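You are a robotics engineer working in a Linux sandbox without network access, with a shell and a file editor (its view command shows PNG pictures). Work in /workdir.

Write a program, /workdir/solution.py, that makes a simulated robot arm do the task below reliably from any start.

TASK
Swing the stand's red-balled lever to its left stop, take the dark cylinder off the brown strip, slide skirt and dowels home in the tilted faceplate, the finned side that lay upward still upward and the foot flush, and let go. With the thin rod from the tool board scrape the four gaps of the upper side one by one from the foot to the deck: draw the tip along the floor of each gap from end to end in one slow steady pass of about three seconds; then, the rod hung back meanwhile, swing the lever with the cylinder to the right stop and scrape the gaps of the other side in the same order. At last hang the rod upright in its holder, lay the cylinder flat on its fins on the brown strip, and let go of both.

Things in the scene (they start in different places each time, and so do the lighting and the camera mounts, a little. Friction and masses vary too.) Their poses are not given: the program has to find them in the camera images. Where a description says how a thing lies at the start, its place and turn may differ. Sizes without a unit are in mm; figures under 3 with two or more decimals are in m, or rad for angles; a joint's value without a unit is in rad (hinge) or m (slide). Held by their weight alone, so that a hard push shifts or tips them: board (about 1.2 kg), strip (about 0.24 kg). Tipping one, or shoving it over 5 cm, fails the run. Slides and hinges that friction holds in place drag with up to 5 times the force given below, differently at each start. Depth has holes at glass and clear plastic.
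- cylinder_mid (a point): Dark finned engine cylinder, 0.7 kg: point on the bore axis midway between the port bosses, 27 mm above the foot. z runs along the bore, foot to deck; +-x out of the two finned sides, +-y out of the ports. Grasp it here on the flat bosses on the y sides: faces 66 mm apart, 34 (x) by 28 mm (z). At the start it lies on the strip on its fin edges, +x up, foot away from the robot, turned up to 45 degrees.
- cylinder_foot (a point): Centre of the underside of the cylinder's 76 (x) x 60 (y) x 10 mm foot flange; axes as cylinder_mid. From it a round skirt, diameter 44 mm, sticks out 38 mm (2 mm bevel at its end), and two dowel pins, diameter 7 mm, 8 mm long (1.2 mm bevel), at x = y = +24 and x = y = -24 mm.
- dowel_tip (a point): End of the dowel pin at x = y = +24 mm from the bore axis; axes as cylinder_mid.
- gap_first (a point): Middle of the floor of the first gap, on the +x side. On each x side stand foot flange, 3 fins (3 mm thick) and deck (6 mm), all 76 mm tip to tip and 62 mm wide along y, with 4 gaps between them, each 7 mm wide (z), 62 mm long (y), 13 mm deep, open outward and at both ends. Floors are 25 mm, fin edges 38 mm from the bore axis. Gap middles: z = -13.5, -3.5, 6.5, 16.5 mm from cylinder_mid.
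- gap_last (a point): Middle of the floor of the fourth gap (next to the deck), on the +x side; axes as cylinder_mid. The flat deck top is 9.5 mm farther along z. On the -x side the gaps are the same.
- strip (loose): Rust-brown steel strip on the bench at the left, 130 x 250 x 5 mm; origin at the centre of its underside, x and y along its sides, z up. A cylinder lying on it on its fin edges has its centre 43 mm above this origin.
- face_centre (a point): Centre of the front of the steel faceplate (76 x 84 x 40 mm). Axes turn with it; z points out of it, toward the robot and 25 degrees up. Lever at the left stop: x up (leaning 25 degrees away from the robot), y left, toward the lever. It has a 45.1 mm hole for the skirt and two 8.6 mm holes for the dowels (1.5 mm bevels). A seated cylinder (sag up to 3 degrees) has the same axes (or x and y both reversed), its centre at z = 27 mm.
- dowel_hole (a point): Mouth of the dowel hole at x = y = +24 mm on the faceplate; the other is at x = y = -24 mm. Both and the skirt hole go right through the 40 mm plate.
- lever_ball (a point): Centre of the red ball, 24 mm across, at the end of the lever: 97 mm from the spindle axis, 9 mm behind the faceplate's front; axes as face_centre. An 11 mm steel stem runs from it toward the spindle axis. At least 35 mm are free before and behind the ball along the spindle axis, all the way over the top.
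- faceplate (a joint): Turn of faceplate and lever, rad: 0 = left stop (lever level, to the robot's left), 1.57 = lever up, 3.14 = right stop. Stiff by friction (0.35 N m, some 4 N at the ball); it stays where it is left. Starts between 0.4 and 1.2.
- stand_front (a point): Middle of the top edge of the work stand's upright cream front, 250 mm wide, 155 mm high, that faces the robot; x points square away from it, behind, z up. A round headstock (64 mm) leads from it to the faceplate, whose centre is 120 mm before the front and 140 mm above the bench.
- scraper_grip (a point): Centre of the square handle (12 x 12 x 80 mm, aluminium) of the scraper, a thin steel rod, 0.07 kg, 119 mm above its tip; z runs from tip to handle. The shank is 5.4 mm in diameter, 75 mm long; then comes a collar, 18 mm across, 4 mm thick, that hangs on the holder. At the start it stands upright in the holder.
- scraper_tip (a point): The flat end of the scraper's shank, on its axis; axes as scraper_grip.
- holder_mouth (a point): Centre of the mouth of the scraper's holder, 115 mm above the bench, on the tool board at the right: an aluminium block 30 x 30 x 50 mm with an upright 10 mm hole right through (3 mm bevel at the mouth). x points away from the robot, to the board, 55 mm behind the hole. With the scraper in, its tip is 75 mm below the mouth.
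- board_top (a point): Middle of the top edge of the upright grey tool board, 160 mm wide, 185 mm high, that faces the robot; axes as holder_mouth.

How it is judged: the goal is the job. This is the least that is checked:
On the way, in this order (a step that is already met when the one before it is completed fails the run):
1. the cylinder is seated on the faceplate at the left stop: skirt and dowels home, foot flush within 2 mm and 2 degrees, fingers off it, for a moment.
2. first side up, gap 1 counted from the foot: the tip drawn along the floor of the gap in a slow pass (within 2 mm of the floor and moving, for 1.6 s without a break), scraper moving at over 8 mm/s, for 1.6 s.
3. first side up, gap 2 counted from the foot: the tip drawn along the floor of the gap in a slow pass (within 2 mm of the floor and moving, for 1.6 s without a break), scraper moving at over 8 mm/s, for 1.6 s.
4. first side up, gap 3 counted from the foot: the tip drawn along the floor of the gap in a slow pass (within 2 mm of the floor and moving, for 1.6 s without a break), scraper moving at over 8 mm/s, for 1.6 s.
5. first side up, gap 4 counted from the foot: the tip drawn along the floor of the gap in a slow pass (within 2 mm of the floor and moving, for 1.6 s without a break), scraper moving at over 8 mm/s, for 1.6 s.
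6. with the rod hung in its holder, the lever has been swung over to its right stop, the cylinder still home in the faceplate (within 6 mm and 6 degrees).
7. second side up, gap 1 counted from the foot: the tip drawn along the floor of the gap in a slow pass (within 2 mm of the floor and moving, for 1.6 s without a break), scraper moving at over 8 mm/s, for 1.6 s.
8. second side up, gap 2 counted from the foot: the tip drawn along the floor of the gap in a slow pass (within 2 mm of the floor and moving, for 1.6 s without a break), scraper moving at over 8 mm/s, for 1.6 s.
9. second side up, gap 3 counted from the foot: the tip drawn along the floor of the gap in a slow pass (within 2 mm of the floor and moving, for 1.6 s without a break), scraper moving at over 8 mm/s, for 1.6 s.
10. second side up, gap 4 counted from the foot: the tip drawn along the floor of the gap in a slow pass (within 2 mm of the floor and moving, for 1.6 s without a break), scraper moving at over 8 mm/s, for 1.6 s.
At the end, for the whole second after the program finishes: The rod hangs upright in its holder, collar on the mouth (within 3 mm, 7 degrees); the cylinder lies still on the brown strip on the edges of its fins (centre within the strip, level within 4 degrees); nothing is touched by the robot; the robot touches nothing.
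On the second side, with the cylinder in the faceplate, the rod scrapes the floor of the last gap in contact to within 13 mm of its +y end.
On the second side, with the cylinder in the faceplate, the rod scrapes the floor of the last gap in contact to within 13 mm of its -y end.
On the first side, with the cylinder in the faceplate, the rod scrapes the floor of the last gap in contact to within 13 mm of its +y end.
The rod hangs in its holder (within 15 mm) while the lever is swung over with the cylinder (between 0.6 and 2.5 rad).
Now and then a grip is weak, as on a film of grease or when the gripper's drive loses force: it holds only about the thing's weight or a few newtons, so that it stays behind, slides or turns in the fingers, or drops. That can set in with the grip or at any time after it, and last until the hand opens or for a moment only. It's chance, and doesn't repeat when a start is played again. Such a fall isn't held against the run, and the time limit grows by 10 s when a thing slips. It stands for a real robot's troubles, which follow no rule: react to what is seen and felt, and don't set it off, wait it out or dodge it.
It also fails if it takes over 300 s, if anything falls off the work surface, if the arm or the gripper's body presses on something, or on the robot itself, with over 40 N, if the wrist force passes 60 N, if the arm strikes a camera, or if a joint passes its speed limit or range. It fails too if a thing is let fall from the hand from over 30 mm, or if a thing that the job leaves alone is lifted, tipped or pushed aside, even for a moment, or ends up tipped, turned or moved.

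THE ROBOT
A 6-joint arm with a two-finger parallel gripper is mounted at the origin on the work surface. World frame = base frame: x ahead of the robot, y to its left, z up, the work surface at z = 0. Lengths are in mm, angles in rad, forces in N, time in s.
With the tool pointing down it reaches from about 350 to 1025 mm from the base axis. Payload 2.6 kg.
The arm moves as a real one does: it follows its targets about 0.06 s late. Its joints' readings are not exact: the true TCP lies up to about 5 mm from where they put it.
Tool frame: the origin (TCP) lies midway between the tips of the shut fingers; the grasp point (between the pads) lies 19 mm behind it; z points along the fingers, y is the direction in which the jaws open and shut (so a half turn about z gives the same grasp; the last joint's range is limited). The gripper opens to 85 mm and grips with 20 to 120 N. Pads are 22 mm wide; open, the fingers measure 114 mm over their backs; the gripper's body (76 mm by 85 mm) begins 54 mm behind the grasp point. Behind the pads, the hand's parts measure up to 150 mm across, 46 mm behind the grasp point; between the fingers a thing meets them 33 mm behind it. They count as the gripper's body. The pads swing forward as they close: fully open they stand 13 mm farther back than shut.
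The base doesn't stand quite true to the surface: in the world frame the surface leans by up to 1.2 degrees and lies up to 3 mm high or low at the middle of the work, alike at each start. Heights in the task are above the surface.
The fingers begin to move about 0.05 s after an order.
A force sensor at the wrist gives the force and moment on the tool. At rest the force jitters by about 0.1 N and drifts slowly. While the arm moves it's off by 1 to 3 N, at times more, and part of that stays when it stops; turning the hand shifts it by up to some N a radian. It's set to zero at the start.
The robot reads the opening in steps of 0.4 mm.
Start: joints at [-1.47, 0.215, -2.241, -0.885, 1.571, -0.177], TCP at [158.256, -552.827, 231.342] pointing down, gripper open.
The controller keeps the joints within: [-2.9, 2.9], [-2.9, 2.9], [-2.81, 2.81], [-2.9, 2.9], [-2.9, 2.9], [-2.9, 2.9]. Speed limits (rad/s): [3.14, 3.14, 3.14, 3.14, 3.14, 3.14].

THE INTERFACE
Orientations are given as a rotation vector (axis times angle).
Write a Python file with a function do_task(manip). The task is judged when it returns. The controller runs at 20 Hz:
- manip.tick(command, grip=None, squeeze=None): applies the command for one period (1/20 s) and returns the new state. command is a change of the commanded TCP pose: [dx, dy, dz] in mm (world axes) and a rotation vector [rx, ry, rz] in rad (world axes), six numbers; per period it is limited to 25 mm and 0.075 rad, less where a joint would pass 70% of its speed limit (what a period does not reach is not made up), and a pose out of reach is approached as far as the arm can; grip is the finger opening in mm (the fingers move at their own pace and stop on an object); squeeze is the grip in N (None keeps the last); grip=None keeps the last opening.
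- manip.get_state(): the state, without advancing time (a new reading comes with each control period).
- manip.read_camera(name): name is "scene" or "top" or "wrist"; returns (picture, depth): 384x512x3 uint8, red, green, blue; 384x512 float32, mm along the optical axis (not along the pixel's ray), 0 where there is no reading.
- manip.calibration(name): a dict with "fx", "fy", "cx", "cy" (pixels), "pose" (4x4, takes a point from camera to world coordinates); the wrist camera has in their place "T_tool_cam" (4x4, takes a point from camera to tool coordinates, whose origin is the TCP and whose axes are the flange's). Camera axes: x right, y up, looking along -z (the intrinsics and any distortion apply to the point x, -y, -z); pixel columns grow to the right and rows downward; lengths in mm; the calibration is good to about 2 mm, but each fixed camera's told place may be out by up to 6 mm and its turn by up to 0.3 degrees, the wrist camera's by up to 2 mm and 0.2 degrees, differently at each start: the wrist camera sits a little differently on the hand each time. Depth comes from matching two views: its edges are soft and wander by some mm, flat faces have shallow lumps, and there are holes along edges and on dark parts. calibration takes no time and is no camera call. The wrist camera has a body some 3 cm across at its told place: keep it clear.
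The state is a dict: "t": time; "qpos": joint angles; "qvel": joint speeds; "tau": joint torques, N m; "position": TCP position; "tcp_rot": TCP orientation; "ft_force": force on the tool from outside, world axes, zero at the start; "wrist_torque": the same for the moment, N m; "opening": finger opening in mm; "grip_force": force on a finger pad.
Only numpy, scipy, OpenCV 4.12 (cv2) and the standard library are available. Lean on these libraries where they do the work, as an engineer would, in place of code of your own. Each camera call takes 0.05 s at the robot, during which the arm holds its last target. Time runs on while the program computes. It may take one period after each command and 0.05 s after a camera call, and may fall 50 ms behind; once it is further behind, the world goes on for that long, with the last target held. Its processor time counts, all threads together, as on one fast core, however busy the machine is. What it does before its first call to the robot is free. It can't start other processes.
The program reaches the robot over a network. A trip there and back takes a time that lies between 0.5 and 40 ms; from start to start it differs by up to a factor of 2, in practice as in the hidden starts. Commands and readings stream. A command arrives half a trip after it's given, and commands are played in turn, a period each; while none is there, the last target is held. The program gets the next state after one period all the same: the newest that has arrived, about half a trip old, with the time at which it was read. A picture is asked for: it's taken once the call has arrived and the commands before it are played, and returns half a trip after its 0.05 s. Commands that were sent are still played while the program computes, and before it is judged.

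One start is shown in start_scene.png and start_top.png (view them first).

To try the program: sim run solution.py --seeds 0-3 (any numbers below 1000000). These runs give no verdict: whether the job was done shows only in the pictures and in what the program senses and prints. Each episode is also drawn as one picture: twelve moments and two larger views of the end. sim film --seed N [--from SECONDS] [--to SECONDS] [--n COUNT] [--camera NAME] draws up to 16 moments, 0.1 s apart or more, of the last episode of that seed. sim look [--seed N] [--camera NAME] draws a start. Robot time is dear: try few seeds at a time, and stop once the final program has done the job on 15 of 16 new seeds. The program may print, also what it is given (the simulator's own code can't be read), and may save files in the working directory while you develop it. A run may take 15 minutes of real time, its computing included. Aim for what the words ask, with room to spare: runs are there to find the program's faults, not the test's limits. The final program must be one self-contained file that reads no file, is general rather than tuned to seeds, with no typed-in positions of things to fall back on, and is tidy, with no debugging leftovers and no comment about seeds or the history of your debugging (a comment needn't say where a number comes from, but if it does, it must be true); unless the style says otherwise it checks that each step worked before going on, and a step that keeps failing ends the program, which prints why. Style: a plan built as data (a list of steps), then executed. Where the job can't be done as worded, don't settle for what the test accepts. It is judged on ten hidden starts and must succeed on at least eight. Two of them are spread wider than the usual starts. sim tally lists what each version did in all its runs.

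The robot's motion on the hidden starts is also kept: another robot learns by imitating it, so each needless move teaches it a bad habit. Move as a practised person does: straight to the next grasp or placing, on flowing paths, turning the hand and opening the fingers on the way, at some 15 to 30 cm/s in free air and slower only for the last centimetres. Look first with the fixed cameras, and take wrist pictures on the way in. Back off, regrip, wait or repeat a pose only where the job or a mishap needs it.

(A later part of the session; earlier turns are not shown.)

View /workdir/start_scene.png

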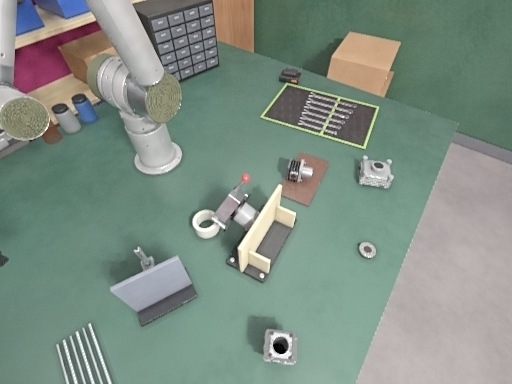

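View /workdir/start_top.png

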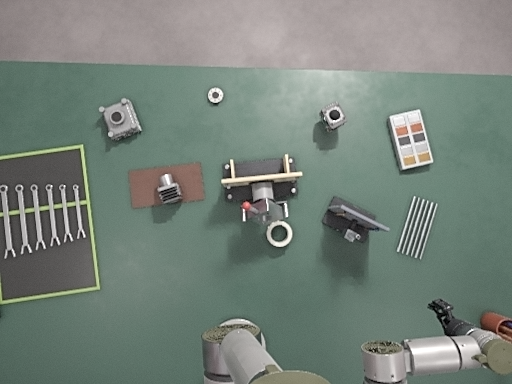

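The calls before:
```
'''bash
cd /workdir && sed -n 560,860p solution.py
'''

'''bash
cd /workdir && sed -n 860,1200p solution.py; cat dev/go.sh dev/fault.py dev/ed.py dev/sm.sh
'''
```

```text
        error = self.face[:3, 3] - rough
        level = shifted(level, error - (error @ self.up) * self.up)
        self.holder, self.strip, self.cylinder = level @ self.holder, level @ self.strip, level @ self.cylinder
        self.fixtures = to_world(level, self.fixtures)

    def see_ball(self, view):
        P = view.cloud[view.is_red()]
        Q = to_local(self.face, P)
        P = P[(np.abs(np.hypot(Q[:, 0], Q[:, 1]) - BALL[1]) < 40) & (np.abs(Q[:, 2] - BALL[2]) < 40) & (Q[:, 0] > -30)]
        require(len(P) > 60, "the lever's ball is not to be seen")
        front = np.median(P, axis=0)
        ray = front - view.camera[:3, 3]
        return least_squares(lambda c: np.linalg.norm(P[::4] - c, axis=1) - 12, front + 9 * ray / np.linalg.norm(ray),
                             loss="cauchy").x

    def see_stand(self, view, spread):
        seen = fit(stand_shape, view.surface(self.face[:3, 3], 200), self.face, spread, (self.lever,), count=900)
        print("stand", (inverse(self.face) @ seen.pose)[:3, 3], np.degrees(seen.extra), seen.support)  # DEBUG
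        require(seen.support > 2000, "the faceplate is not where it should be")
        self.face, (self.lever,) = seen.pose, seen.extra

    def see_plate_sides(self, view):
        """Centre the faceplate between the ends of its top, which a view from above shows best."""
        top = within(to_local(self.plate, view.cloud[view.valid]), (38, 0, -12), (3, 55, 10))
        require(len(top) > 1000, "the faceplate's top is not to be seen")
        print("sides", middle(top[:, 1]).round(2))  # DEBUG
        self.face = shifted(self.face, middle(top[:, 1]) * self.plate[:3, 1])

    def cylinder_points(self, view, centre):
        P = view.surface(centre, 100)
        return P[(self.height(P) > 12) & (stand_shape(to_local(self.face, P), self.lever) > 2)]

    def see_cylinder(self, view, guess, spread):
        points = self.cylinder_points(view, guess[:3, 3])
        rough = fit(cylinder_outline, points, guess, spread, gates=(15, 8), count=400).pose
        seen = fit(cylinder_shape, points, rough, spread, gates=(4, 2.5))
        print("cyl", (inverse(guess) @ seen.pose)[:3, 3], np.degrees(rotvec_of(inverse(guess) @ seen.pose)), seen.support)  # DEBUG
        require(seen.support > 2500, "the cylinder is not where it should be")
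        return seen.pose

    def see_fins(self, view, guess, reach):
        """The cylinder in the faceplate, +x up, found by its fins up to `reach` along the bore from the guess."""
        relief = np.where(view.valid, np.clip(to_local(guess, view.cloud)[..., 0], FLOOR, FIN_EDGE), FLOOR)
        shift, match = gap_shift(view, relief, guess, (-18, 18), (-24, 34), reach)
        require(match > 0.4, "the cylinder's fins are not to be seen")
        T = guess @ pose(shift * Z)
        points = to_world(T, within(to_local(T, view.surface(T[:3, 3], 70)), (30, 0, 2), (12, 40, 28)))
        T = fit(cylinder_shape, points, T, (3, 3, 1, 0.01, 0.03, 0.04), gates=(5, 3)).pose
        print("fins", round(shift, 1), round(match, 2), (inverse(guess) @ T)[:3, 3], np.degrees(rotvec_of(inverse(guess) @ T)))  # DEBUG
        return T

    def see_gaps(self, view):
        """The seated cylinder, +x up, with its gaps placed to a fraction of a millimetre."""
        T = self.see_fins(view, self.face @ pose(FOOT * Z), 9)
        shift, match = gap_shift(view, view.green, T, (-20, 20), (-19, 22), 1.5)
        top = within(to_local(T, view.cloud[view.valid]), (FIN_EDGE, 0, -22), (4, 45, 3))
        require(len(top) > 50, "the cylinder's foot is not to be seen")
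        print("gaps", round(shift, 1), round(float(match), 2), middle(top[:, 1]).round(1))  # DEBUG
        return T @ pose((0, middle(top[:, 1]), shift if match > 0.7 else 0))

    def see_holder(self, view):
        P = within(to_local(self.holder, view.cloud[view.valid]), (0, 0, 0), (30, 35, 12))
        require(len(P) > 200, "the holder is not to be seen")
        counts, edges = np.histogram(P[:, 2], 24)
        top = P[np.abs(P[:, 2] - edges[counts.argmax()] - 0.5) < 2]
        print("holder", middle(top[:, :2]), np.median(top[:, 2]).round(1), np.ptp(np.percentile(top[:, :2], (1, 99), axis=0), axis=0))  # DEBUG
        self.holder = self.holder @ pose((*middle(top[:, :2]), np.median(top[:, 2])))

    def see_hanging_rod(self, view):
        """The rod in its holder, or None; of its square handle's four turns, the nearest to `hanging_rod`."""
        base = self.hanging_rod()
        points = view.surface(base[:3, 3], 100)
        points = points[to_local(base, points)[:, 2] > 10]
        seen = max((fit(rod_shape, points, base @ turn(a * Z), (3, 3, 0, 0, 0, 0.5), gates=(6, 2), count=300)
                    for a in (-0.4, 0.4)), key=lambda f: f.support)
        spin = rotvec_of(inverse(base) @ seen.pose)[2]
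        print("rod", (inverse(base) @ seen.pose)[:3, 3], np.degrees(spin).round(1), seen.support)  # DEBUG
        return seen.pose @ turn((wrap(spin, np.pi / 2) - spin) * Z) if seen.support > 120 else None

    def newcomers(self, view, lowest, highest, least):
        """Lumps of depth points between two heights that were not there at the start."""
        height = self.height(view.cloud)
        new = view.valid & (Relief(self.fixtures).clearance(view.cloud) > 3) & (height > lowest) & (height < highest)
        return [view.cloud[m] for m in blobs(new, least)]


# ---------------------------------------------------------------- the job

class Job:
    """The actions that the plan is made of."""

    def __init__(self, manip):
        self.arm = Arm(manip)
        self.scene = None
        self.held = None          # pose of the thing in the hand, in the tool frame
        self.work = None          # the seated cylinder as the rod meets it, upper side +x
        self.rod_hangs = True

    # -- ways about the bench

    def raised(self, height=TRAVEL_HEIGHT):
        """The hand drawn back along its fingers until it is at least so high."""
        T = self.arm.target
        return backed(T, max(0, (self.scene.height(T[:3, 3]) - height) / (T[:3, 2] @ self.scene.up)))

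    def passing(self, start, end, y, least_x=-np.inf, least_z=-np.inf):
        """The leg to where the hand's straight way crosses y of the faceplate, moved out to pass clear of it."""
        face = self.scene.face
        a, b = to_local(face, start[:3, 3]), to_local(face, end[:3, 3])
        if (a[1] - y) * (b[1] - y) >= 0:
            return []
        share = (y - a[1]) / (b[1] - a[1])
        T = turn(share * rotvec_of(end @ inverse(start))) @ start
        T[:3, 3] = to_world(face, np.maximum(a + share * (b - a), (least_x, -np.inf, least_z)))
        return [(T, CARRY if self.arm.grip else FAST)]

    def search_view(self):
        """A wrist view from high above the place where the hand is."""
        x, y, _ = self.arm.target[:3, 3]
        outward = np.array([x, y]) / np.hypot(x, y)
        above = pose((*outward * max(np.hypot(x, y) - 30, 380), 310), heading(outward) * Z) @ HAND_DOWN
        self.arm.move((self.raised(), CARRY), (above, FAST), grip=85, grip_after=0.5)
        return self.arm.inspect()

    # -- looking

    def survey(self):
        self.scene = Scene(self.arm.overview())

    def approach_stand(self):
        arm, scene = self.arm, self.scene
        spot = scene.face @ pose(to_world(turn(-scene.lever * Z), BALL) + (35, -5, 70)) @ JAWS_ALONG_BORE @ turn(X / 4)
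        spot[2, 3] = max(spot[2, 3], scene.holder[2, 3] + HANDLE_TOP + 40)
        arm.move((spot, FAST), blend=0.7, grip=44)
        scene.align(arm.inspect())

    # -- the lever

    def ball_grasp(self, lever):
        """The hand on the ball, jaws along the spindle, leaning left to keep its body off the tool board."""
        return self.scene.face @ pose(to_world(turn(-lever * Z), BALL), Z / 4) @ JAWS_ALONG_BORE @ pose(16 * Z)

    def swing_lever(self, stop):
        arm, scene = self.arm, self.scene
        way = -1 if stop == LEFT else 1
        # The ball creeps across the pads as it turns between them, so it starts off their middle.
        grasp = self.ball_grasp(scene.lever) @ pose(-2.5 * way * X)
        if stop == LEFT:
            legs = [(backed(grasp, 50), CARRY)]
        else:
            clear, hover = self.raised(), backed(grasp, 70)
            legs = [(clear, CARRY), *self.passing(clear, hover, -30, least_x=70), (hover, FAST)]
        arm.move(*legs, (grasp, NEAR), grip=44)
        arm.settle()
        arm.grasp(24, 45)

        offset = arm.target[:3, 3] - self.ball_grasp(scene.lever)[:3, 3]
        speed, drag = 0.0, []
        while True:
            to_go = way * (stop - scene.lever) * BALL[1]
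            speed = min(speed + 15, 150, np.sqrt(15 ** 2 + 500 * max(to_go, 0)))
            scene.lever += way * speed * DT / BALL[1]
            axes = scene.plate[:3, :3].T
            offset += arm.give(axes[1:], gain=0.04)
            arm.step(shifted(self.ball_grasp(scene.lever), offset))
            resisting = -way * arm.force @ axes[0]
            if to_go > 0:
                drag.append(resisting)
            elif to_go < -16 or resisting > np.median(drag[-8:] or [15]) + 5:
                break
            require(arm.holds(), "the ball slipped out of the fingers")
            require(np.linalg.norm(arm.force) < 42, "the lever is too stiff")
        arm.release(44)
        scene.lever = scene.lever_angle(scene.see_ball(arm.glance()))
        print("lever", np.array([to_go, resisting, np.median(drag[-8:] or [0]), np.degrees(scene.lever)]))  # DEBUG
        require(abs(scene.lever - stop) < 0.05, "the lever is short of its stop")
        scene.lever = stop

    def find_lever(self):
        arm, scene = self.arm, self.scene
        arm.release(44)
        y = np.clip(to_local(scene.face, arm.target[:3, 3])[1] + 20, -30, 90)
        arm.move((backed(arm.target, 50), CARRY), (scene.face @ pose((140, y, 35)) @ JAWS_ALONG_BORE, CARRY), limit=45)
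        scene.lever = scene.lever_angle(scene.see_ball(arm.inspect()))

    # -- the cylinder

    def grasp_cylinder(self):
        """Take the cylinder by its bosses, be it lying or in the faceplate."""
        arm, scene = self.arm, self.scene
        hover = backed(scene.cylinder @ CYLINDER_GRASP, 80)
        legs = []
        if not close_to(arm.target, hover, 110, 0.8):
            clear = self.raised(180 if to_local(scene.face, arm.target[:3, 3])[1] > 60 else TRAVEL_HEIGHT)
            legs = [(clear, CARRY), *self.passing(clear, hover, -90, least_x=65)]
        arm.move(*legs, (hover, FAST), grip=85, grip_after=0.4)
        if scene.short_of_home(scene.cylinder) < SKIRT:
            scene.cylinder = scene.see_fins(arm.inspect(), scene.cylinder, 12)
        else:
            scene.cylinder = scene.see_cylinder(arm.inspect(), scene.cylinder, (4, 10, 10, 0.15, 0, 0))
        grasp = scene.cylinder @ CYLINDER_GRASP
        arm.move((backed(grasp, 52), NEAR), (grasp, NEAR), blend=0.4)
        arm.settle()
        self.held = inverse(CYLINDER_GRASP)
        arm.grasp(66, 110)
        arm.force_zero -= CYLINDER_WEIGHT * Z

    def see_held_cylinder(self, view):
        """Update the cylinder's pose in the hand; True if it has hardly moved there."""
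        expected = self.arm.hand @ self.held
        seen = self.scene.see_cylinder(view, expected, (4, 1, 4, 0.005, 0.1, 0.005))
        self.held = inverse(self.arm.hand) @ seen
        return close_to(seen, expected, 6, 0.08)

    def on_spindle(self, short):
        """The hand's pose with the held cylinder lined up with the faceplate, so far short of home."""
        scene = self.scene
        return scene.face @ pose((FOOT + short) * Z, -wrap(scene.lever, np.pi) * Z) @ inverse(self.held)

    def present_cylinder(self):
        """Carry the cylinder round the lever to the mouth of the hole."""
        arm, scene = self.arm, self.scene
        if scene.short_of_home(scene.cylinder) < SKIRT:
            return
        lifted, ready = shifted(arm.target, 60 * scene.up), self.on_spindle(SKIRT + 12)
        arm.move((lifted, CARRY), *self.passing(lifted, ready, 175, least_z=92), (ready, CARRY), blend=0.6)
        view = arm.inspect()
        require(self.see_held_cylinder(view), "the cylinder has slipped in the fingers")
        scene.see_stand(view, (3, 3, 3, 0.003, 0.003, 0, 0.05))
        scene.see_plate_sides(view)
        arm.move((self.on_spindle(SKIRT + 2), 60), blend=0.25)

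    def seat_cylinder(self):
        arm, scene = self.arm, self.scene
        axes = scene.face[:3, :3].T
        short = scene.short_of_home(arm.target @ self.held)
        origin, stuck = shifted(arm.target, -short * axes[2]), 0
        while short > -7:
            push = arm.force @ axes[2]
            cylinder = arm.hand @ self.held
            if push > 8 and scene.short_of_home(cylinder) < 3.5:
                break
            speed = 18 if short > SKIRT - 5 else 45 if short > 11 else 20 if short > 2 else 10
            short -= DT * speed * np.clip(1 - push / 9, 0, 1)
            ease = arm.give(axes[:2], gain=0.03)
            if push > 4 and short > SKIRT - 8:
                # Caught on the rim: the moment about the skirt's end tells on which side.
                away = np.cross(arm.moment_about(to_world(cylinder, -(FOOT + SKIRT) * Z)), axes[2])
                ease = 0.12 * away / np.linalg.norm(away)
            origin = shifted(origin, ease)
            arm.step(shifted(origin, short * axes[2]))
            stuck += push > 4
            require(arm.holds_firmly(), "the grip gave way")
            require(stuck < 50 and np.linalg.norm(arm.force) < 40, "the cylinder does not go in")
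        print("seated", np.array([short, scene.short_of_home(cylinder), stuck]), axes @ arm.force)  # DEBUG
        seen = scene.see_fins(arm.glance(), arm.hand @ self.held, 6)
        print("home?", scene.short_of_home(seen).round(2))  # DEBUG
        require(scene.short_of_home(seen) < 2.5, "the cylinder is not home")
        scene.cylinder, self.held = seen, None
        arm.release(85)

    def draw_cylinder(self):
        """Pull the held cylinder out of the faceplate, if it is in it."""
        arm, scene = self.arm, self.scene
        axes, speed = scene.face[:3, :3].T, 0
        while scene.short_of_home(arm.target @ self.held) < SKIRT + 4:
            speed = min(speed + 10, 70)
            arm.step(shifted(arm.target, speed * DT * axes[2] + arm.give(axes[:2])))
            require(arm.holds_firmly(), "the grip gave way")
            require(np.linalg.norm(arm.force) < 40, "the cylinder sticks in the faceplate")

    def lay_cylinder(self, wary=True):
        """Lay the held cylinder in the middle of the strip."""
        arm, scene = self.arm, self.scene
        lying = scene.strip @ pose(43 * Z, heading(-scene.face[:3, 2]) * Z) @ LYING
        hover = shifted(lying @ inverse(self.held), 30 * scene.up)
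        if scene.short_of_home(arm.target @ self.held) < SKIRT + 30:
            clear = shifted(arm.target, 12 * scene.face[:3, 2])
        else:
            clear = shifted(arm.target, max(0, 95 - scene.height(arm.target[:3, 3])) * scene.up)
        arm.move((clear, NEAR), *self.passing(clear, hover, 175, least_z=92), (hover, CARRY), wary=wary)
        view = arm.inspect()
        if not self.see_held_cylinder(view):
            self.find_held_cylinder(view)
        self.set_down(lying)
        arm.move((backed(arm.target, 85), CARRY))
        scene.cylinder = scene.see_cylinder(arm.inspect(), lying, (4, 6, 6, 0.1, 0.05, 0.05))
        require(self.cylinder_is_laid(), "the cylinder does not lie flat on the strip")

    def set_down(self, lying):
        arm, scene = self.arm, self.scene
        if scene.height((arm.hand @ self.held)[:3, 3]) > scene.height(lying[:3, 3]) + 5:
            arm.move((shifted(lying @ inverse(self.held), 4 * scene.up), NEAR), blend=0.35, wary=False)
            arm.lower(-scene.up, 4, 10)
        arm.release(85)
        scene.cylinder, self.held = lying, None

    def cylinder_is_laid(self):
        scene = self.scene
        x, y, z = to_local(scene.strip, scene.cylinder[:3, 3])
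        level = scene.cylinder[:3, 0] @ scene.up > np.cos(0.05)
```

```text
        level = scene.cylinder[:3, 0] @ scene.up > np.cos(0.05)
        return self.held is None and np.hypot(x, y) < 35 and abs(z - 43) < 5 and level

    def find_held_cylinder(self, view):
        """Update the cylinder's pose in the hand, however it has slid or turned there."""
        hand = self.arm.hand
        points = to_world(hand, within(to_local(hand, self.scene.cylinder_points(view, hand[:3, 3])),
                                       (20, 0, 20), (70, 31, 68)))
        guesses = [hand @ pose((x, 0, z)) @ inverse(JAWS_ON_BOSSES) @ turn(a * Y)
                   for x in range(-20, 31, 10) for z in range(-9, 40, 8) for a in np.arange(-0.75, 0.8, 0.25)]
        require(len(points) > 1000, "the cylinder is not to be seen in the hand")
        guess = likeliest(cylinder_outline, points, guesses)
        self.held = inverse(hand) @ self.scene.see_cylinder(view, guess, (5, 1, 5, 0.005, 0.2, 0.005))

    def free_cylinder(self):
        """After a mishap: have the cylinder at rest at a known place and the hand off it."""
        arm, scene = self.arm, self.scene
        if arm.holds():
            short = scene.short_of_home(arm.hand @ self.held)
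            if short < SKIRT - 12:          # the hole holds it
                arm.release(85)
                scene.cylinder, self.held = scene.face @ pose((FOOT + max(short - 3, 0)) * Z), None
                return
            if short < SKIRT + 6:
                out = shifted(arm.target, (SKIRT + 8 - short) * scene.face[:3, 2])
                arm.move((out, 60), blend=0.2, limit=45, wary=False)
            self.find_held_cylinder(arm.glance())
            x, y, _ = (arm.hand @ self.held)[:3, 3] - scene.cylinder[:3, 3]
            if np.hypot(x, y) < 40 and scene.height(scene.cylinder[:3, 3]) < 55:
                self.set_down(scene.cylinder)
            else:
                self.lay_cylinder(wary=False)
            return
        arm.grip = self.held = None
        view = self.search_view()
        for lump in scene.newcomers(view, 25, 200, 400):
            if scene.height(lump).mean() > 110:
                guess = likeliest(cylinder_outline, lump, [scene.face @ pose((FOOT + d) * Z) for d in range(0, 38, 3)])
                spread = (3, 3, 5, 0.02, 0.05, 0.05)
            else:
                guess, spread = scene.lying_cylinder(lump, np.radians(np.arange(-180, 180, 8))), (5, 5, 5, 0.1, 0, 0)
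            seen = fit(cylinder_outline, lump, guess, spread)
            print("lump", len(lump), lump.mean(0), seen.support, seen.pose[:3, 3], np.degrees(heading(-seen.pose[:3, 2])))  # DEBUG
            if seen.support > 0.35 * len(lump):
                scene.cylinder = seen.pose
                return
        raise StepFailed("the cylinder is not to be found on its fins")

    # -- the rod

    def tip(self):
        """The rod's tip in the frame of the seated cylinder."""
        return to_local(self.work, to_world(self.arm.hand @ self.held, TIP))

    def tip_at(self, x, y, z):
        """The hand's pose that puts the rod's tip at a point of the seated cylinder."""
        return self.work @ pose((x, y, z)) @ JAWS_ALONG_BORE @ pose(-to_world(self.held, TIP))

    def over_holder(self, hand):
        """A pose of the hand at the holder, lifted until the rod has a free way to the cylinder."""
        scene = self.scene
        past_board = heading(to_local(scene.holder, scene.face[:3, 3])) > np.radians(75)
        return shifted(hand, (SHANK + (35 if past_board else 95)) * scene.up)

    def rod_over_stand(self, start, end):
        return self.passing(start, end, -55, least_x=FIN_EDGE + 18 + to_world(self.held, TIP)[2])

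    def see_held_rod(self, view):
        """Update the rod's pose in the hand, however it has slid or turned; returns how far its tip has moved."""
        hand, before = self.arm.hand, self.held
        P = view.surface(to_world(hand, 80 * Z), 100)
        P = P[box(to_local(self.scene.holder, P), (35, 0, -55), (60, 80, 55)) > 1.5]
        P = P[box(to_local(self.scene.face, P), (0, 0, 10), (38, 42, 50)) > 3]
        points = within(to_local(hand, P), (0, 0, 90), (90, 12, 88))
        require(len(points) > 60, "the rod is not to be seen in the hand")
        spread = (3, 0, 3, 0, 0.05, 0)
        seen = fit(rod_shape, points, before, spread, gates=(6, 3), count=300)
        if seen.support < 0.75 * len(points) or not close_to(seen.pose, before, 3, 0.04):
            guesses = [pose((x, 0, -19), a * Y) @ pose((19 + z) * Z) @ inverse(ROD_GRASP)
                       for x in (-6, 0, 6) for z in range(-28, 33, 5) for a in np.arange(-0.6, 0.61, 0.075)]
            other = fit(rod_shape, points, likeliest(rod_shape, points, guesses), spread, gates=(6, 3), count=300)
            seen = max(seen, other, key=lambda f: f.support)
        print("held rod", (inverse(before) @ seen.pose)[:3, 3], np.degrees(rotvec_of(inverse(before) @ seen.pose))[1].round(1), seen.support, len(points))  # DEBUG
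        require(seen.support > 100, "the rod is not to be seen in the hand")
        self.held = seen.pose
        return np.linalg.norm(to_world(self.held, TIP) - to_world(before, TIP))

    def look_at_holder(self):
        arm, scene = self.arm, self.scene
        hover = scene.hanging_rod() @ pose((HANDLE_TOP + 22) * Z) @ HAND_DOWN
        arm.move((self.raised(), CARRY), (hover, FAST), grip=36, grip_after=0.6)
        view = arm.inspect()
        scene.see_holder(view)
        return scene.see_hanging_rod(view)

    def take_rod(self):
        arm = self.arm
        rod = self.look_at_holder()
        self.rod_hangs = False
        require(rod is not None, "the rod is not in its holder")
        arm.move((backed(rod @ ROD_GRASP, 42), NEAR), (rod @ ROD_GRASP, NEAR), blend=0.4)
        arm.settle()
        self.held = inverse(ROD_GRASP)
        arm.grasp(12, 90)

    def aim_rod(self):
        """Bring the rod over the left end of the gaps, where the camera sees both it and them."""
        arm, scene = self.arm, self.scene
        self.work = scene.face @ pose(FOOT * Z)
        hover = self.tip_at(FIN_EDGE + 14, BESIDE, GAPS[0])
        if self.rod_is_in_holder():
            out = self.over_holder(arm.target)
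            arm.move((out, 170), *self.rod_over_stand(out, hover), (hover, CARRY))
        else:
            arm.move((self.tip_at(FIN_EDGE + 14, *self.tip()[1:]), 60), (hover, NEAR), blend=0.3)
        view = arm.inspect()
        self.see_held_rod(view)
        require(close_to(self.held, inverse(ROD_GRASP), 15, 0.1), "the rod has slipped in the fingers")
        print("shank", round(shank_shift(view, arm.hand @ self.held), 1))  # DEBUG
        self.held = self.held @ pose(shank_shift(view, arm.hand @ self.held) * Y)
        self.work = scene.see_gaps(view)

    def rod_is_in_holder(self):
        x, y, z = to_local(self.scene.holder, to_world(self.arm.hand @ self.held, TIP))
        return np.hypot(x, y) < 20 and z < 0

    def scrape(self, gap):
        """Enter a gap at its nearer end and draw the tip along its floor, out of the other end."""
        arm = self.arm
        normal, _, sideways = self.work[:3, :3].T
        way = -np.sign(self.tip()[1])
        x, y, z = FLOOR + 1.5, -way * PASS_END, GAPS[gap]

        def advance():
            arm.step(self.tip_at(x, y, z))
            require(arm.holds_firmly(), "the grip gave way")
            require(np.linalg.norm(arm.force) < 20, "the rod is caught")

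        arm.tare()
        above = [(self.tip_at(FIN_EDGE + 3, -way * BESIDE, z), 70)] if self.tip()[0] > FIN_EDGE else []
        arm.move(*above, (self.tip_at(x + 1, -way * BESIDE, z), 50), (self.tip_at(x, y, z), 30), blend=0.2, limit=12)
        while arm.force @ normal < 2.5:
            x -= 0.4
            advance()
            require(x > FLOOR - 6, "the tip does not meet the floor")
        floor, adrift = self.tip()[0], 0
        log = []  # DEBUG
        while way * y < PASS_END + 2:
            pressing = arm.force @ normal
            x += np.clip(0.025 * (pressing - PASS_FORCE), -0.3, 0.3)
            y += way * 2 * PASS_END * DT / PASS_TIME
            z += arm.give(sideways, slack=2) @ sideways
            advance()
            log.append(np.r_[self.tip() - (0, 0, GAPS[gap]), arm.force @ self.work[:3, :3]])  # DEBUG
            adrift = adrift + 1 if pressing < 1.5 else 0
            require(adrift < 8 and self.tip()[0] > floor - 5, "the tip has lost the floor")
        log = np.array(log); print("gap", gap, log[0, :3], log[-1, :3], "F", log[:, 3:].mean(0), log[2:, 3].min().round(1), log[:, 3].max().round(1))  # DEBUG
        arm.move((self.tip_at(floor + 2, way * BESIDE, z), 35), blend=0.15)
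        held = self.held
        require(self.see_held_rod(arm.glance()) < 5, "the rod has slipped in the fingers")
        self.held, self.work = held, self.work @ pose((floor - FLOOR) * X)

    def regrip_rod(self):
        """Take a fresh grip while the rod stands on the floor of a gap."""
        arm = self.arm
        require(arm.holds(), "the rod has fallen")
        self.see_held_rod(arm.glance())
        x, y, _ = self.tip()
        if x < FLOOR + 3 and abs(y) < PASS_END + 2:
            arm.release(20)
            arm.grasp(12, 90)
            self.see_held_rod(arm.glance())
        require(close_to(self.held, inverse(ROD_GRASP), 15, 0.1), "the rod sits askew in the fingers")

    def hang_rod(self, wary=True):
        arm, scene = self.arm, self.scene
        if not self.rod_is_in_holder():
            home = scene.hanging_rod() @ inverse(self.held)
            clear, over = shifted(arm.target, 35 * (arm.target @ self.held)[:3, 2]), self.over_holder(home)
            arm.move((clear, NEAR), *self.rod_over_stand(clear, over), (over, CARRY),
                     (shifted(home, (SHANK + 12) * scene.up), NEAR), wary=wary)
            view = arm.inspect()
            self.see_held_rod(view)
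            scene.see_holder(view)
        home = scene.hanging_rod() @ inverse(self.held)
        mouth = [] if self.rod_is_in_holder() else [(shifted(home, (SHANK + 4) * scene.up), 70),
                                                    (shifted(home, (SHANK - 6) * scene.up), 50)]
        arm.move(*mouth, (shifted(home, 10 * scene.up), NEAR), (shifted(home, 1.5 * scene.up), 40),
                 blend=0.3, limit=8, wary=False)
        self.see_held_rod(arm.glance())
        print("hung", difference(arm.hand @ self.held, scene.hanging_rod()) * [1, 1, 1, 57, 57, 57], arm.force)  # DEBUG
        require(close_to(arm.hand @ self.held, scene.hanging_rod(), 6, 0.12), "the rod is not down in its holder")
        arm.release(36)
        self.held, self.rod_hangs = None, True

    def stow_rod(self):
        """After a mishap: have the rod hanging in its holder and the hand off it."""
        arm = self.arm
        if arm.holds():
            self.see_held_rod(arm.glance())
            self.hang_rod(wary=False)
            return
        arm.grip = self.held = None
        self.rod_hangs = self.look_at_holder() is not None
        require(self.rod_hangs, "the rod has fallen")


# ---------------------------------------------------------------- the plan

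# `remedies` holds the steps to run before the second try, the third, ...; the last of them serves all later tries.
# `goal` tells whether a remedy has already done what the step is for.
Step = namedtuple("Step", "name action arguments remedies goal", defaults=((), ([],), None))
TRIES = 5

FIND_LEVER = Step("find the lever", Job.find_lever)
FREE_CYLINDER = Step("get the hand off the cylinder", Job.free_cylinder)
GRASP_CYLINDER = Step("grasp the cylinder", Job.grasp_cylinder, remedies=([FREE_CYLINDER],))
PRESENT_CYLINDER = Step("carry the cylinder to the faceplate", Job.present_cylinder,
                        remedies=([FREE_CYLINDER, GRASP_CYLINDER],))
DRAW_CYLINDER = Step("draw the cylinder out", Job.draw_cylinder, remedies=([FREE_CYLINDER, GRASP_CYLINDER],),
                     goal=Job.cylinder_is_laid)
STOW_ROD = Step("get the rod back into its holder", Job.stow_rod)
REGRIP_ROD = Step("regrip the rod", Job.regrip_rod)
TAKE_ROD = Step("take the rod", Job.take_rod, remedies=([STOW_ROD],))
AIM_ROD = Step("bring the rod to the gaps", Job.aim_rod, remedies=([STOW_ROD, TAKE_ROD],))

SCRAPE_UPPER_SIDE = [
    TAKE_ROD,
    AIM_ROD,
    *(Step(f"scrape gap {gap + 1}", Job.scrape, (gap,), ([REGRIP_ROD, AIM_ROD], [STOW_ROD, TAKE_ROD, AIM_ROD]))
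      for gap in range(len(GAPS))),
    Step("hang the rod up", Job.hang_rod, remedies=([STOW_ROD],), goal=lambda job: job.rod_hangs),
]

PLAN = [
    Step("survey the bench", Job.survey),
    Step("approach the stand", Job.approach_stand),
    Step("swing the lever to its left stop", Job.swing_lever, (LEFT,), ([FIND_LEVER],)),
    GRASP_CYLINDER,
    PRESENT_CYLINDER,
    Step("seat the cylinder", Job.seat_cylinder, remedies=([FREE_CYLINDER, GRASP_CYLINDER, PRESENT_CYLINDER],)),
    *SCRAPE_UPPER_SIDE,
    Step("swing the lever to its right stop", Job.swing_lever, (RIGHT,), ([FIND_LEVER],)),
    *SCRAPE_UPPER_SIDE,
    GRASP_CYLINDER,
    DRAW_CYLINDER,
    Step("lay the cylinder on the strip", Job.lay_cylinder, remedies=([FREE_CYLINDER, GRASP_CYLINDER, DRAW_CYLINDER],),
         goal=Job.cylinder_is_laid),
]


def carry_out(job, step):
    """Run a step, with its remedies if need be; False if it keeps failing."""
    remedy = []
    for attempt in range(TRIES):
        try:
            for part in [*remedy, step]:
                if step.goal and step.goal(job):
                    break
                print(f"{job.arm.state['t']:.1f} {part.name}")  # DEBUG
                part.action(job, *part.arguments)
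            return True
        except StepFailed as failure:
            print(f"{job.arm.state['t']:.1f} s, could not {part.name}: {failure}")
            remedy = step.remedies[min(attempt, len(step.remedies) - 1)]
    return False


def do_task(manip):
    job = Job(manip)
    for step in PLAN:
        if not carry_out(job, step):
            print(f"Giving up: could not {step.name} in {TRIES} tries.")
            return
    print(f"Done after {job.arm.state['t']:.1f} s.")
cd /workdir; cat solution.py $2 dev/rec.py > dev/run.py; sim run dev/run.py --seeds $1

# ---- development fault injection
import os, json
_F=json.load(open('/workdir/dev/faults.json')); _k=int(open('/workdir/dev/count').read()); open('/workdir/dev/count','w').write(str(_k+1))
_name,_occ,_delay,_ticks,_extra=_F[_k%len(_F)][:5]; _stop=len(_F[_k%len(_F)])>5
_st=dict(n=0,t=None,left=None)
def _wrap(f):
    def g(job,*a,**k):
        _st['n']+=1
        if _st['n']==_occ: _st['t']=job.arm.state['t']+_delay
        return f(job,*a,**k)
    return g
for _i,_s in enumerate(PLAN):
    if _s.action.__name__==_name: PLAN[_i]=_s._replace(action=_wrap(_s.action))
if _stop:
    _j=[i for i,s in enumerate(PLAN) if s.action.__name__=='g'][_occ-1]; PLAN[:]=PLAN[:_j+1]
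if _name in('lay_cylinder','draw_cylinder') : PLAN[:]=[s for s in PLAN if 'rod' not in s.name and 'scrape' not in s.name and 'right' not in s.name]
_dt=do_task
class _Inj:
    def __init__(s,m): s.m=m
    def __getattr__(s,n): return getattr(s.m,n)
    def tick(s,c,grip=None,squeeze=None):
        st=s.m.get_state()
        if _st['t'] and st['t']>=_st['t']:
            if _st['left'] is None: _st['left']=_ticks; _st['w']=st['opening']+_extra; print('INJECT',_name,_delay,round(st['t'],2))
            grip=_st['w'] if _st['left']>0 else 0; _st['left']-=1
            if _st['left']<0: _st['t']=None
        return s.m.tick(c,grip,squeeze)
def do_task(m): _dt(_Inj(m))
s=open('/workdir/solution.py').read()
def rep(a,b):
    global s
    assert s.count(a)==1,(s.count(a),a)
    s=s.replace(a,b)
def between(a,b,new):
    global s
    i=s.index(a); j=s.index(b,i); s=s[:i]+new+s[j:]
def save(): open('/workdir/solution.py','w').write(s)
grep -E "^seed.*ran|could not|Giving|Done|record|Trace|Error|peaks|INJ|lump|fail" $1 | sed 's/(forces.*limit)//'
```

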